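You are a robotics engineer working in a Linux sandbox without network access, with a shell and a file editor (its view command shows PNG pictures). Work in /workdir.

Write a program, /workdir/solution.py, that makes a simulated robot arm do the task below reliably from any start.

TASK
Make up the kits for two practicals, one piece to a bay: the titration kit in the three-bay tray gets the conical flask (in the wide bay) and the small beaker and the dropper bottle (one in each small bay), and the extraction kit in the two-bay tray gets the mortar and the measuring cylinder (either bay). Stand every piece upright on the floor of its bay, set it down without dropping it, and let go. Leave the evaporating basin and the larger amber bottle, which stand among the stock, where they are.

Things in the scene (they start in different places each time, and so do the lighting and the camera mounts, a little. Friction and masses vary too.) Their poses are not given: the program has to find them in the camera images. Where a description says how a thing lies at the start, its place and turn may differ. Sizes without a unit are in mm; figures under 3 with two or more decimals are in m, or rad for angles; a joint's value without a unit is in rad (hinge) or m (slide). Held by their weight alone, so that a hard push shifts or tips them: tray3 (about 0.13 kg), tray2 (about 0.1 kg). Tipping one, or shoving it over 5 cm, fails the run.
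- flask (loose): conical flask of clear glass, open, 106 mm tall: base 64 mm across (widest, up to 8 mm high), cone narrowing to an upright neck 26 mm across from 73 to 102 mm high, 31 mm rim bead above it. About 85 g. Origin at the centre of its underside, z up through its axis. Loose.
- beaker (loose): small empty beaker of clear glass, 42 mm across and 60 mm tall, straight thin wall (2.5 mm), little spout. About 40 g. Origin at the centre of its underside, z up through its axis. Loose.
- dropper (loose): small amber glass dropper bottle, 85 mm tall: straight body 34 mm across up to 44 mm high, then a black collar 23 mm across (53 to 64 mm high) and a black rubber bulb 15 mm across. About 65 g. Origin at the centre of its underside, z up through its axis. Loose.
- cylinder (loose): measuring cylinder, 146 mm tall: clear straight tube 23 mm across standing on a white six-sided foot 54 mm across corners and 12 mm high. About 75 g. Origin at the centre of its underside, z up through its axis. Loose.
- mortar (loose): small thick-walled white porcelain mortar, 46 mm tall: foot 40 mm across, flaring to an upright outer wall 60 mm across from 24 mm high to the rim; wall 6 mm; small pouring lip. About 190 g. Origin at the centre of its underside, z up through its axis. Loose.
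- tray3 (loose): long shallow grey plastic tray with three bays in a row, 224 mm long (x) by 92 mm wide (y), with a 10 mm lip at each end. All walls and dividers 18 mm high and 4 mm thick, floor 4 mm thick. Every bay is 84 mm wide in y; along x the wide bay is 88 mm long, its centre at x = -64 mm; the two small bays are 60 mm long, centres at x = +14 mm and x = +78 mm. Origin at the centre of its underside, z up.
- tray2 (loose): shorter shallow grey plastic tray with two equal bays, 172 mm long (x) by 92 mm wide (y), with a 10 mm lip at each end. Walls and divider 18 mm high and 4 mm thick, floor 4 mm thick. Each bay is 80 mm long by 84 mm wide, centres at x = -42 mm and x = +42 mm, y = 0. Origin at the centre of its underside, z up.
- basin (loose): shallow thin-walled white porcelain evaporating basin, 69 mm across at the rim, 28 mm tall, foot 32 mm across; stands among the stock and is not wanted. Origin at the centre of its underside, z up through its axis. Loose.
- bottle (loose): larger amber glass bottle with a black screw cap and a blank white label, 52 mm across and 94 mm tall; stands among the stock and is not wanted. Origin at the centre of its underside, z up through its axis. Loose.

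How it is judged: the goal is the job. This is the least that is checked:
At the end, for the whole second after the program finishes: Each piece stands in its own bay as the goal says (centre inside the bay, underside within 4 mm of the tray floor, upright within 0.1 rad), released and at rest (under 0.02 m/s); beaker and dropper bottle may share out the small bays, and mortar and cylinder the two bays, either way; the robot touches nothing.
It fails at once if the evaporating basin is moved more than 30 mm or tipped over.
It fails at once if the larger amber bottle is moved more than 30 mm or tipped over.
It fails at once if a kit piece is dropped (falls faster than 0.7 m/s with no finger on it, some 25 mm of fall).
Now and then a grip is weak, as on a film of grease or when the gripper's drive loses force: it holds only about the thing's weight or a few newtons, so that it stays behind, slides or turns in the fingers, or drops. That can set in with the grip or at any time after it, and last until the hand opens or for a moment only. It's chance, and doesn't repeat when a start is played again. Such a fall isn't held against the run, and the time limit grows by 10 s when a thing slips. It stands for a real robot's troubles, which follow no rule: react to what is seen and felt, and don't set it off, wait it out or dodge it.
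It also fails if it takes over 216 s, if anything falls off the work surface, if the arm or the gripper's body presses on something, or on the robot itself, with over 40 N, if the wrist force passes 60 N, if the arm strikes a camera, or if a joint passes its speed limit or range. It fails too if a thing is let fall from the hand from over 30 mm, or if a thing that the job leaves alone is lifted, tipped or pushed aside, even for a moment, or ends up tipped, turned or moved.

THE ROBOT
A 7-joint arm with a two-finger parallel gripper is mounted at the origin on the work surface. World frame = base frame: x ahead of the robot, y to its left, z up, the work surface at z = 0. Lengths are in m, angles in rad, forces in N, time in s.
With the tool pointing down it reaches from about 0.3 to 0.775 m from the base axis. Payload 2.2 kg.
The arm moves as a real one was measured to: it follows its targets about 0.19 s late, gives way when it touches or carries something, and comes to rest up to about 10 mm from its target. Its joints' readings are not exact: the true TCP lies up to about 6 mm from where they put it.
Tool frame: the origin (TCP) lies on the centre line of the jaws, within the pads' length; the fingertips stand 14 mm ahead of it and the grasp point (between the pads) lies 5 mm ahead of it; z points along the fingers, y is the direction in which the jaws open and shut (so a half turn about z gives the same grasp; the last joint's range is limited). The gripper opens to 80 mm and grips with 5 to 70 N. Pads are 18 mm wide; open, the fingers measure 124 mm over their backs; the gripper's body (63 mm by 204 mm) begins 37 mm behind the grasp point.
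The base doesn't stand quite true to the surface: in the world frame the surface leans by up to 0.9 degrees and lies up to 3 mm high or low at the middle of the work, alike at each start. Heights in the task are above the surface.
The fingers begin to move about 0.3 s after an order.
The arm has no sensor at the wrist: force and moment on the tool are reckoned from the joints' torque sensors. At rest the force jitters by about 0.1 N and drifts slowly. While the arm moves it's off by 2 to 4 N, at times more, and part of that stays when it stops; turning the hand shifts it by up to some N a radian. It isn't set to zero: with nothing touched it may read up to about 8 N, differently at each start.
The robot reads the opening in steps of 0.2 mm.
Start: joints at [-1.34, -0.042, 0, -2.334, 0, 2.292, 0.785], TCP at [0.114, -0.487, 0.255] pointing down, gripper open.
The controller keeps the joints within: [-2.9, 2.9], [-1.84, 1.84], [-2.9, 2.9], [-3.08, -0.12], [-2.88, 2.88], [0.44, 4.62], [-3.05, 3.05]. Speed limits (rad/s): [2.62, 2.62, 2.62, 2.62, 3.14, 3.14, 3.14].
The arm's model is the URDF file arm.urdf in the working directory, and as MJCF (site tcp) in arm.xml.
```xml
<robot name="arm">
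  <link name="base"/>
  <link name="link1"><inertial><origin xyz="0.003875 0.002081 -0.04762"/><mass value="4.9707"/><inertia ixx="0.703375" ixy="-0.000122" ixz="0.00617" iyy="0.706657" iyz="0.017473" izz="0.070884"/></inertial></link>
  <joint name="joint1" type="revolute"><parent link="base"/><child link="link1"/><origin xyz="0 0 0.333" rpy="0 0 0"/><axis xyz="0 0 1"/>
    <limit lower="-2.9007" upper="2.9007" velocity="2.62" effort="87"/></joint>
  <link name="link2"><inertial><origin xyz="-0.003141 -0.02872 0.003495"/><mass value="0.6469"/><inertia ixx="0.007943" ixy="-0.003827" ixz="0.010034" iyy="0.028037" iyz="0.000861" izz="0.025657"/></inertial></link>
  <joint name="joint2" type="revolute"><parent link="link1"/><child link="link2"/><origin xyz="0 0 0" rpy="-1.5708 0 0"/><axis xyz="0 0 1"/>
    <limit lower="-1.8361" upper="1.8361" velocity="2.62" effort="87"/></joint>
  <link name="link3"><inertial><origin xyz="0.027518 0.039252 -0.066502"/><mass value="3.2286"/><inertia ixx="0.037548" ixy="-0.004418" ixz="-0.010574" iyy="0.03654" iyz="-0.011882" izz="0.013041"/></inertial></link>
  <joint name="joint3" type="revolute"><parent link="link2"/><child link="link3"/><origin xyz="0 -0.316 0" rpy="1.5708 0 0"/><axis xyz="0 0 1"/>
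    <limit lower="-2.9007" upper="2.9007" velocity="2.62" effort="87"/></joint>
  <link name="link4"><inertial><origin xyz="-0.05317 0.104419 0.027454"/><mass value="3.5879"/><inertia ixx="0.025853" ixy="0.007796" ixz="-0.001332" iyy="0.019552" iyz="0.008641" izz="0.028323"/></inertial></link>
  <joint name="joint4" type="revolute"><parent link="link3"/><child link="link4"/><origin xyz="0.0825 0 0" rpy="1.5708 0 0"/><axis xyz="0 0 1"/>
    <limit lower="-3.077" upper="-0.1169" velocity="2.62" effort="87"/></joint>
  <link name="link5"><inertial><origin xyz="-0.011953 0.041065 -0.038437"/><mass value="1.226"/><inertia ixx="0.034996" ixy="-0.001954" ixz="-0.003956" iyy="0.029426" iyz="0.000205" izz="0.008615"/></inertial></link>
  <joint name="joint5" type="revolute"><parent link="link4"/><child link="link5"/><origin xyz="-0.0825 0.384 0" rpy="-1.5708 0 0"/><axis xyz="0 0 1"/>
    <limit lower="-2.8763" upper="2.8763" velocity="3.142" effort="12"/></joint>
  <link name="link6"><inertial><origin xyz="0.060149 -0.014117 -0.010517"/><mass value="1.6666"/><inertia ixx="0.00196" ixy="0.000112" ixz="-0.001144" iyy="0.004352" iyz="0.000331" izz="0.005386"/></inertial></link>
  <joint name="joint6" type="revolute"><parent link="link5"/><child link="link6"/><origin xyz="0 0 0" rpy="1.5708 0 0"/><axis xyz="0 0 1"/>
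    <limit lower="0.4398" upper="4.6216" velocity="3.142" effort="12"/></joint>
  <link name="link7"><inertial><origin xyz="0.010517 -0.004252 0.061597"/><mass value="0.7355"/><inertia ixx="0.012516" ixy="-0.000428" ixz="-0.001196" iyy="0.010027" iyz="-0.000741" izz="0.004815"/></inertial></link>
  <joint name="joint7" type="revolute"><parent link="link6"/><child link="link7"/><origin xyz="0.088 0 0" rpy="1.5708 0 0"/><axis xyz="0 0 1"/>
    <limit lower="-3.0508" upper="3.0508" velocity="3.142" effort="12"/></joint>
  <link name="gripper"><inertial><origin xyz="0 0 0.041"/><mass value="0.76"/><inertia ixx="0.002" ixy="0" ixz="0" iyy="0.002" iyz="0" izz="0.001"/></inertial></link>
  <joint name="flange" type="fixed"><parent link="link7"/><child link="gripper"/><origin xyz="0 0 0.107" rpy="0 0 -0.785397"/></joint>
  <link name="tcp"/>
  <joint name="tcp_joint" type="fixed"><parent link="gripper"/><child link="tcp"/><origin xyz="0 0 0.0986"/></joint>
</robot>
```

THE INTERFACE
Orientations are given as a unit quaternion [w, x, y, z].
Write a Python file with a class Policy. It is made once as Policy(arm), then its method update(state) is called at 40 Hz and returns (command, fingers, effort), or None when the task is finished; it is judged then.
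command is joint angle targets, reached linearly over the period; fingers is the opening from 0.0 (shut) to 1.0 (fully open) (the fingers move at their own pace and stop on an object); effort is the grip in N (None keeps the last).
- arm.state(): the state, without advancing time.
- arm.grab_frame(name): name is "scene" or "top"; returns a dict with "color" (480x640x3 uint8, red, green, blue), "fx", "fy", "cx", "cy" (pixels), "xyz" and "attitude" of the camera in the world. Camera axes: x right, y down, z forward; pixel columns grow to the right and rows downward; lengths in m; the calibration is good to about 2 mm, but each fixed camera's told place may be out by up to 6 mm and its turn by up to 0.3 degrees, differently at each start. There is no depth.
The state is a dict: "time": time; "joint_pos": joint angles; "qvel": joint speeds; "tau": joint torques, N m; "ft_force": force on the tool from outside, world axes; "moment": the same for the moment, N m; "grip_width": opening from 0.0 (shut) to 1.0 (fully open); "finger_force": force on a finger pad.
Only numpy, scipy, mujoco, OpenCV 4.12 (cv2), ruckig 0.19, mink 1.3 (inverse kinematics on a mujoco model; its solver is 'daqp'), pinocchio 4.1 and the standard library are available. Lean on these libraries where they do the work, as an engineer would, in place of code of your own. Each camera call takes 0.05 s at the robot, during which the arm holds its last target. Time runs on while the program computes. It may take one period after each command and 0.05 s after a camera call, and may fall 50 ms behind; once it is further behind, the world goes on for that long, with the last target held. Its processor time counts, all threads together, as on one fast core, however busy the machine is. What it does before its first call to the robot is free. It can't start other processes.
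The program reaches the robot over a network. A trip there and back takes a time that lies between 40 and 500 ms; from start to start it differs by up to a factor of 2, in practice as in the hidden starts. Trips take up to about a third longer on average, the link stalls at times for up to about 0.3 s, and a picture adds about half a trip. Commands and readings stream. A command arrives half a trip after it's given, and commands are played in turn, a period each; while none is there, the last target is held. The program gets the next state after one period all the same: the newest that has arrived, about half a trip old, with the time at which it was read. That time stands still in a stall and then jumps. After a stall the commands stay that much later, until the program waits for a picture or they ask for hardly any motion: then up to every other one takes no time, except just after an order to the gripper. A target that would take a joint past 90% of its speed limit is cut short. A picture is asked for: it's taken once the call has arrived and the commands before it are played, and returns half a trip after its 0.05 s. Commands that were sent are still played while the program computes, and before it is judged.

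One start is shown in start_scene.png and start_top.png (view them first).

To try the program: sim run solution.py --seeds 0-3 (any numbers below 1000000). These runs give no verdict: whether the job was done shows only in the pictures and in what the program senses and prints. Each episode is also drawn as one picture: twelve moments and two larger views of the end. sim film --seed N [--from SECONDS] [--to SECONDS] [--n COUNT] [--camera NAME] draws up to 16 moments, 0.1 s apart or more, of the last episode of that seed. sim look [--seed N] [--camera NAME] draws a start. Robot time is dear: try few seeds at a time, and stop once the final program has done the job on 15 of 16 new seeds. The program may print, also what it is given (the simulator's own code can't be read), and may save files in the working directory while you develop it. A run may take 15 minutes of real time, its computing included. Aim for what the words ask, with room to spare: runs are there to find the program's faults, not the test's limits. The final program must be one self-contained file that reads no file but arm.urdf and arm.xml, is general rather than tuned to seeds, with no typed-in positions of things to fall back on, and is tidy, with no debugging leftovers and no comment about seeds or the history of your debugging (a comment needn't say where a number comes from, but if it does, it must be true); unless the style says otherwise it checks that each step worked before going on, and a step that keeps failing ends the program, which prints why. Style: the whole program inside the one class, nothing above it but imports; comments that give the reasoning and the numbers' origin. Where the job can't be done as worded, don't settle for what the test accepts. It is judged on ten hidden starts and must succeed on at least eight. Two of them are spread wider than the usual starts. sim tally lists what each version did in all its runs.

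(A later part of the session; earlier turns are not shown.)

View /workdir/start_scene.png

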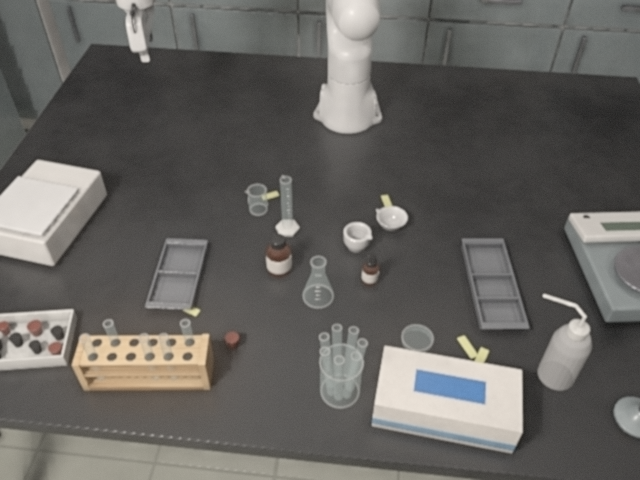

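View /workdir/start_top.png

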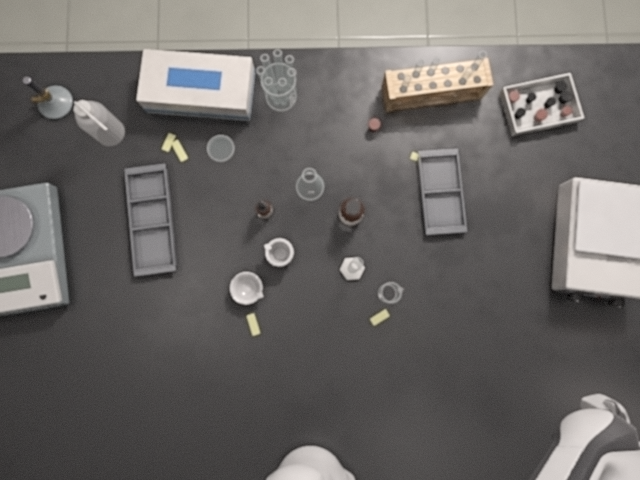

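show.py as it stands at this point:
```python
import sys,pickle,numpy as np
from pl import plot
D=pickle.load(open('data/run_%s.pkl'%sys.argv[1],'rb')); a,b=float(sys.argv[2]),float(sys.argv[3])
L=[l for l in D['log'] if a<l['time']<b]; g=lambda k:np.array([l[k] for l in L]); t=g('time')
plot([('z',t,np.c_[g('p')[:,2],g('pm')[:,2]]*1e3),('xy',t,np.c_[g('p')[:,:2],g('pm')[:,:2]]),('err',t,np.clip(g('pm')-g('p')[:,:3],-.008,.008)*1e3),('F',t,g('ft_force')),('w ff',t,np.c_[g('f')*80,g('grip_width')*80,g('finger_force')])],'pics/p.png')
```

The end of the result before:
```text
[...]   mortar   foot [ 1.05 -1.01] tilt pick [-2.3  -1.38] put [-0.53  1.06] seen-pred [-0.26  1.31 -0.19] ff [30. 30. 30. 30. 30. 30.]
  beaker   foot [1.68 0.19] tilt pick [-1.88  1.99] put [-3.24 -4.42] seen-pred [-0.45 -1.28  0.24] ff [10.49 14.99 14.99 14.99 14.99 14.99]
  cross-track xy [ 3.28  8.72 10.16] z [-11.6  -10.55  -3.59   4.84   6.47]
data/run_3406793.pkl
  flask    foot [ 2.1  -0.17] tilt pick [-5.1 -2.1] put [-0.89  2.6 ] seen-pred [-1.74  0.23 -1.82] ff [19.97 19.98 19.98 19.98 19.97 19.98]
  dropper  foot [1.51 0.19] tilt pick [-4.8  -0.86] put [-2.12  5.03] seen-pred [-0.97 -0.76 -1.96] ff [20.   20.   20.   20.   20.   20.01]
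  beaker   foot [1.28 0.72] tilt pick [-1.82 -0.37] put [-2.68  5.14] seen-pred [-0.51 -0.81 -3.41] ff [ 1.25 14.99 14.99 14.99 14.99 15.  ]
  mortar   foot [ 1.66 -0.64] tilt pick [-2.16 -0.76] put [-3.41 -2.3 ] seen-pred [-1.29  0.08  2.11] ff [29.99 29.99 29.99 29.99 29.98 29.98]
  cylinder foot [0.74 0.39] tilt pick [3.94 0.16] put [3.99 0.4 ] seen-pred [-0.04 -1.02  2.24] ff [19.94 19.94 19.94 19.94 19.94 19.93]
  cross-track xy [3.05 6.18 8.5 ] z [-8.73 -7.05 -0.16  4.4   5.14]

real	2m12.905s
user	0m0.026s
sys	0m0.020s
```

```bash
cd /workdir; cat > idn3.py <<'E'
import pickle,numpy as np,mujoco,glob
from scipy.ndimage import gaussian_filter1d as gf
np.set_printoptions(precision=2,suppress=True,linewidth=170)
m=mujoco.MjModel.from_xml_path('arm.xml'); m.opt.gravity[:]=0; d=mujoco.MjData(m); m2=mujoco.MjModel.from_xml_path('arm.xml'); d2=mujoco.MjData(m2)
W=[]
for f in ['data/exp1.pkl']+glob.glob('data/exp2_*')[:1]+glob.glob('data/run_*'):
    D=pickle.load(open(f,'rb')); L=D['log'] if isinstance(D,dict) else D[0]
    if 'cmd' not in L[0]: continue
    g=lambda k:np.array([l[k] for l in L]); t=g('time'); q=g('joint_pos'); c=g('cmd'); v=g('qvel'); ff=g('finger_force')
    for a in range(40,len(t)-60,45):
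        b=a+45; dt=np.diff(t[a-35:b])
        if dt.max()>.12 or np.abs(v[a:b]).max()<.03 or ff[a:b].max()>25 or (ff[a:b].max()>0 and np.abs(v[a:b]).max()<.15): continue
        tt,ix=np.unique(t[a:b],return_index=True); T=np.arange(tt[0],tt[-1],.0125); I=lambda Y:np.array([np.interp(T,tt,y) for y in Y[a:b][ix].T]).T
        Q,V=I(q),I(v); A=np.gradient(V,.0125,axis=0); Js=[];Tau=[];G=[]
        for k in range(len(T)):
            d.qpos[:]=Q[k]; d.qvel[:]=V[k]; mujoco.mj_forward(m,d); j=np.zeros((6,7)); mujoco.mj_jacSite(m,d,j[:3],j[3:],0); r=np.zeros(7); mujoco.mj_mulM(m,d,r,A[k]); Js.append(j); Tau.append(r+d.qfrc_bias)
            d2.qpos[:]=Q[k]; mujoco.mj_forward(m2,d2); G.append(d2.qfrc_bias.copy())
        t0=np.median(t[a:b]-np.arange(a,b)*.025)
        W.append(dict(T=T,Q=Q,V=V,J=np.array(Js),tau=np.array(Tau),G=np.array(G),ct=t0+np.arange(a-40,b+1)*.025,c=c[a-40:b+1]))
print(len(W))
def design(w,dl):
    e=np.array([np.interp(w['T']-dl,w['ct'],y) for y in w['c'].T]).T-w['Q']; J=w['J']; V=w['V']; E=np.eye(7)
    ca=lambda x:J.transpose(0,2,1)*np.einsum('nij,nj->ni',J,x)[:,None]
    ke,kv=ca(e),ca(V); S=np.tanh(V/.003)
    X=np.concatenate([e[:,:,None]*E,ke[...,:3].sum(2,keepdims=True),ke[...,3:].sum(2,keepdims=True),-V[:,:,None]*E,-kv[...,:3].sum(2,keepdims=True),-kv[...,3:].sum(2,keepdims=True),-S[:,:,None]*E,-(S*0+1)[:,:,None]*E,-(S*abs(w['G']))[:,:,None]*E[:,[1,3]]],2)
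    ok=gf((abs(V)>.012)*1.,3,axis=0)>.97; ok[:5]=ok[-5:]=False
    return gf(X,2,axis=0)[ok],gf(w['tau'],2,axis=0)[ok],np.nonzero(ok)[1]
x0=np.r_[40,30,50,25,35,25,10,750,15,4,6,5,5,3,2,1,37,2,.8,.7,.8,.85,.8,.72,.33,0,.4,0,-.8,0,0,0,0,0]; x=x0.copy()
from scipy.optimize import minimize_scalar
W=[w for w in W if len(design(w,.3)[1])>30]
for it in range(6):
    R=[]
    for w in W:
        def cost(dl): X,y,_=design(w,dl); return np.mean((X@x-y)**2)
        r=minimize_scalar(cost,bounds=(.05,.8),method='bounded',options=dict(xatol=1e-3)); X,y,j=design(w,r.x); X2=design(w,r.x+.002)[0]
        u=(X2-X)@x; u/=np.linalg.norm(u)+1e-12
        R.append((r.fun,X-np.outer(u,u@X),y-u*(u@y),j,r.x))
    th=np.percentile([r[0] for r in R],75); R=[r for r in R if r[0]<=th]
    X=np.vstack([r[1] for r in R]); y=np.concatenate([r[2] for r in R]); j=np.concatenate([r[3] for r in R])
    wt=np.array([1,1,1,1,2,2,4])[j]; pw=1/(np.abs(x0)+.5); pw[7]=100; x=np.linalg.lstsq(np.r_[X*wt[:,None],np.diag(pw)],np.r_[y*wt,pw*x0])[0]
    print(it,'rms',[round(float(np.std((X@x-y)[j==k])),2) for k in range(7)],'inertia scale',(X@x)@y/(y@y),'delay',np.percentile([r[4] for r in R],[10,50,90]))
print('Kq',x[:7],'Kx',x[7:9],'D',x[9:16],'Dx',x[16:18],'\nf',x[18:25],'b',x[25:32],'load',x[32:]*100,np.bincount(j))
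E
OMP_NUM_THREADS=1 python idn3.py; python show.py 3314513 108 121
```

View /workdir/pics/p.png

```text
159
0 rms [0.36, 0.35, 0.33, 0.43, 0.01, 0.27, 0.04] inertia scale 0.9823751915098894 delay [0.39 0.51 0.56]
1 rms [0.39, 0.33, 0.19, 0.4, 0.0, 0.24, 0.04] inertia scale 0.9854820573944612 delay [0.31 0.47 0.53]
2 rms [0.39, 0.33, 0.21, 0.39, 0.0, 0.23, 0.03] inertia scale 0.977782683510381 delay [0.31 0.47 0.52]
3 rms [0.4, 0.32, 0.23, 0.39, 0.0, 0.22, 0.03] inertia scale 0.959649705633078 delay [0.32 0.47 0.52]
4 rms [0.41, 0.32, 0.24, 0.4, 0.0, 0.21, 0.02] inertia scale 0.9454952413296084 delay [0.32 0.47 0.53]
5 rms [0.41, 0.32, 0.14, 0.4, 0.0, 0.22, 0.02] inertia scale 0.9431381538435032 delay [0.32 0.47 0.53]
Kq [-88.06  12.33   2.82  -0.6   34.3  108.43   1.22] Kx [750.     0.97] D [-11.15   3.54   2.82   1.86   3.01   9.24   0.14] Dx [74.5  0.1] 
f [ 0.01 -0.06 -0.83  1.72  0.84  2.67  0.04] b [-0.39  0.37 -0.21 -0.75  0.01  0.08 -0.  ] load [ 2.56 -6.47] [2668 4353   63 3442   10 4160 2889]
```

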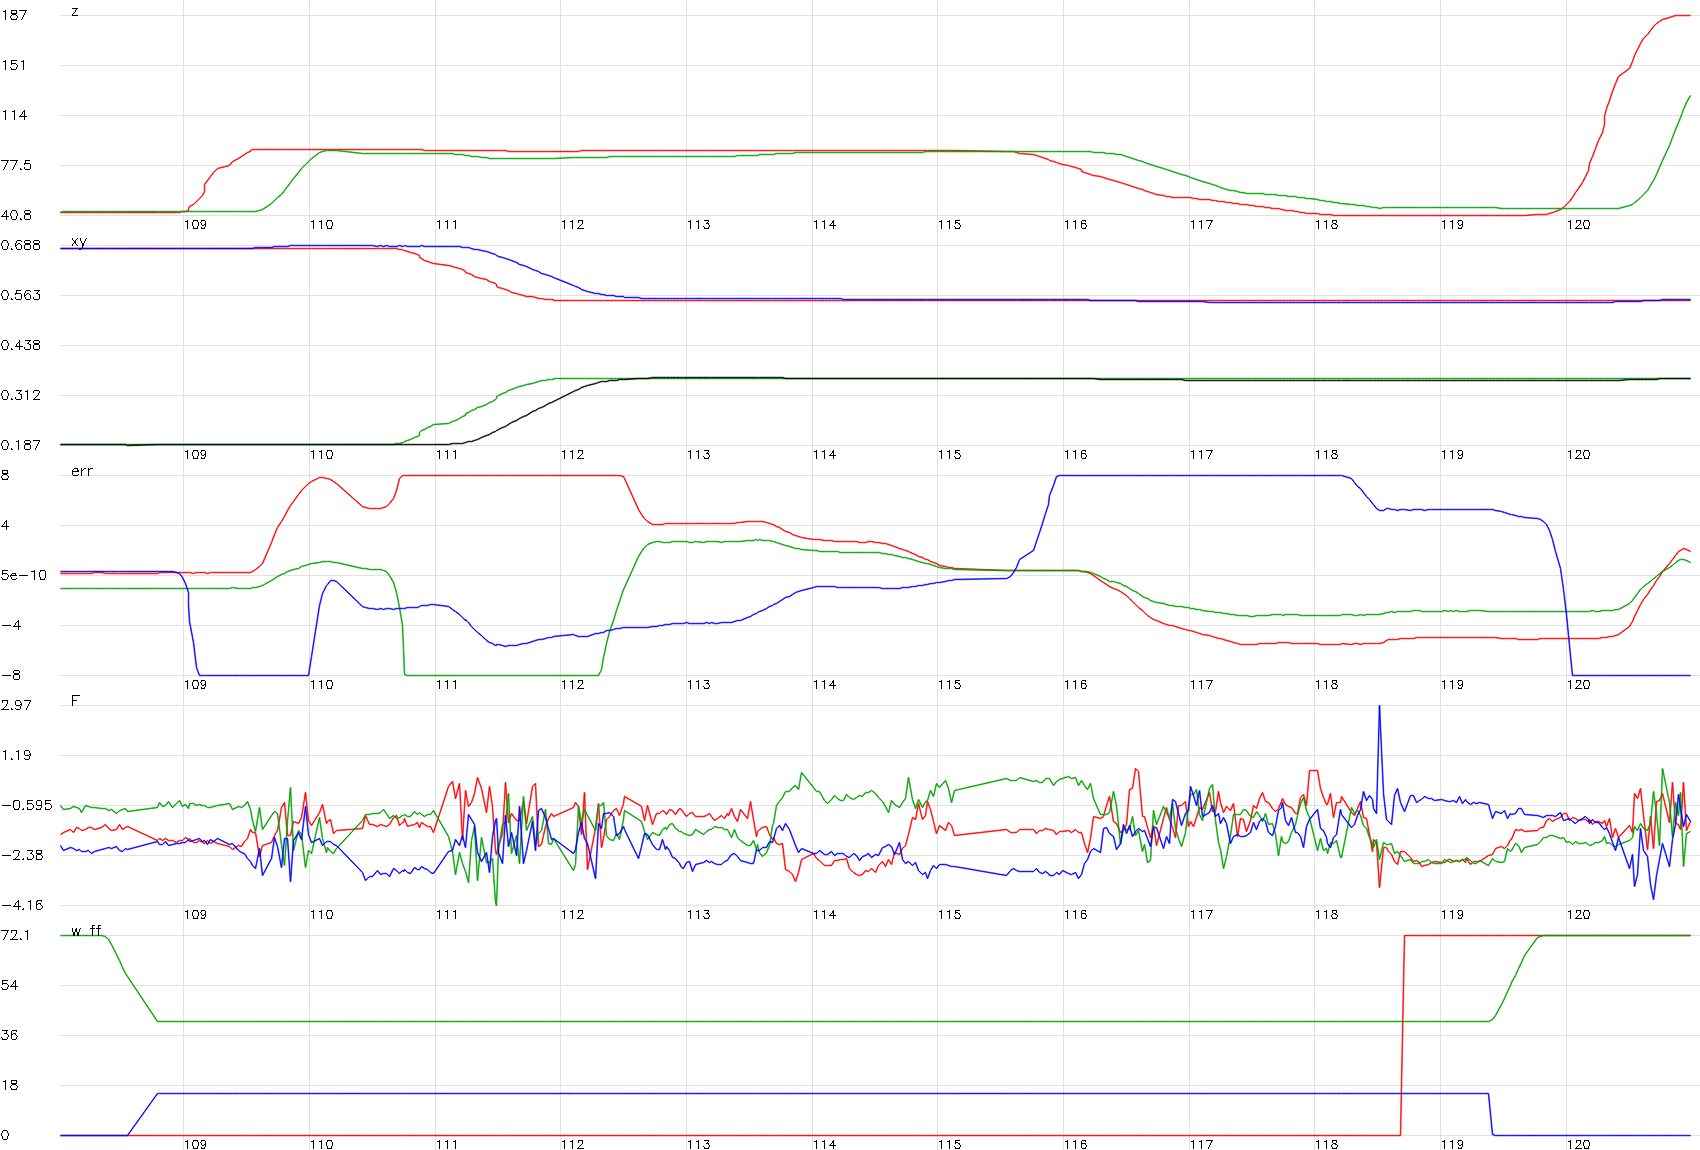

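```bash
cd /workdir; cat >> idn2.py <<'E'
print()
for j in (0,1,3,5,6):
    r=np.array(rows[j]); s=r[:,3]
    for kx in (400,750):
        tau=r[:,0]*[40,30,50,25,35,25,10][j]+kx*r[:,1]+15*r[:,2]-r[:,4]*[4,6,5,5,3,2,1][j]-37*r[:,5]
        X=np.c_[s,s*0+1,s*(r[:,6]-r[:,6].mean()),r[:,6]-r[:,6].mean()]; x=np.linalg.lstsq(X,tau)[0]
        print(j+1,kx,'G',r[:,6].mean().round(1),r[:,6].std().round(1),'f,b,f/G,b/G',x.round(3).tolist(),'rms',(X@x-tau).std().round(2),(s>0).sum(),(s<0).sum())
E
python idn2.py
```

```text
1 284 Kq,kx,kr,D,Dx,b per f [ 73.4  -32.58  -1.93 -11.19  57.95  -0.09] rms 0.18  tau+ [-0.56  0.96  1.84] tau- [-1.29 -0.68  0.22]
2 886 Kq,kx,kr,D,Dx,b per f [ 29.73  55.52  -1.54  17.36 -19.75   0.16] rms 0.28  tau+ [0.57 1.27 2.34] tau- [-1.31 -0.45  0.99]
3 451 Kq,kx,kr,D,Dx,b per f [67.82 56.51  8.22 -2.22 40.2   0.16] rms 0.19  tau+ [-0.17  0.47  1.04] tau- [-1.8  -0.78  0.14]
4 1102 Kq,kx,kr,D,Dx,b per f [ 34.63 179.61   3.38  -1.38  17.22   0.36] rms 0.22  tau+ [-0.27  0.55  1.24] tau- [-3.04 -2.12 -1.43]
5 42 Kq,kx,kr,D,Dx,b per f [  15.11  -42.79    7.74   55.52 1721.83    0.06] rms 0.37  tau+ [0.32 1.12 1.17] tau- [-0.79 -0.75  0.63]
6 770 Kq,kx,kr,D,Dx,b per f [ 24.02 182.04  22.05   0.66  -8.45  -0.01] rms 0.09  tau+ [0.44 0.78 1.27] tau- [-1.42 -0.84 -0.71]
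7 296 Kq,kx,kr,D,Dx,b per f [29.45 -0.   38.28 -5.04 -0.    0.01] rms 0.16  tau+ [0.33 0.35 0.4 ] tau- [-0.42 -0.38 -0.36]

1 400 G 0.0 0.0 f,b,f/G,b/G [0.605, 0.137, 0.0, 0.0] rms 0.41 138 146
1 750 G 0.0 0.0 f,b,f/G,b/G [0.793, 0.154, 0.0, 0.0] rms 0.67 138 146
2 400 G 38.5 7.8 f,b,f/G,b/G [0.59, 0.215, 0.011, 0.013] rms 0.55 738 148
2 750 G 38.5 7.8 f,b,f/G,b/G [0.913, 0.486, 0.026, 0.019] rms 0.87 738 148
4 400 G 18.9 2.2 f,b,f/G,b/G [0.87, -0.476, -0.006, -0.037] rms 0.4 801 301
4 750 G 18.9 2.2 f,b,f/G,b/G [1.365, -0.821, -0.035, -0.056] rms 0.64 801 301
6 400 G 2.3 0.2 f,b,f/G,b/G [0.891, -0.01, -0.122, -0.139] rms 0.14 503 267
6 750 G 2.3 0.2 f,b,f/G,b/G [0.891, -0.059, -0.196, -0.359] rms 0.31 503 267
7 400 G 0.0 0.0 f,b,f/G,b/G [0.365, -0.012, -8.177, -2.958] rms 0.06 84 212
7 750 G 0.0 0.0 f,b,f/G,b/G [0.365, -0.012, -8.177, -2.958] rms 0.06 84 212
```

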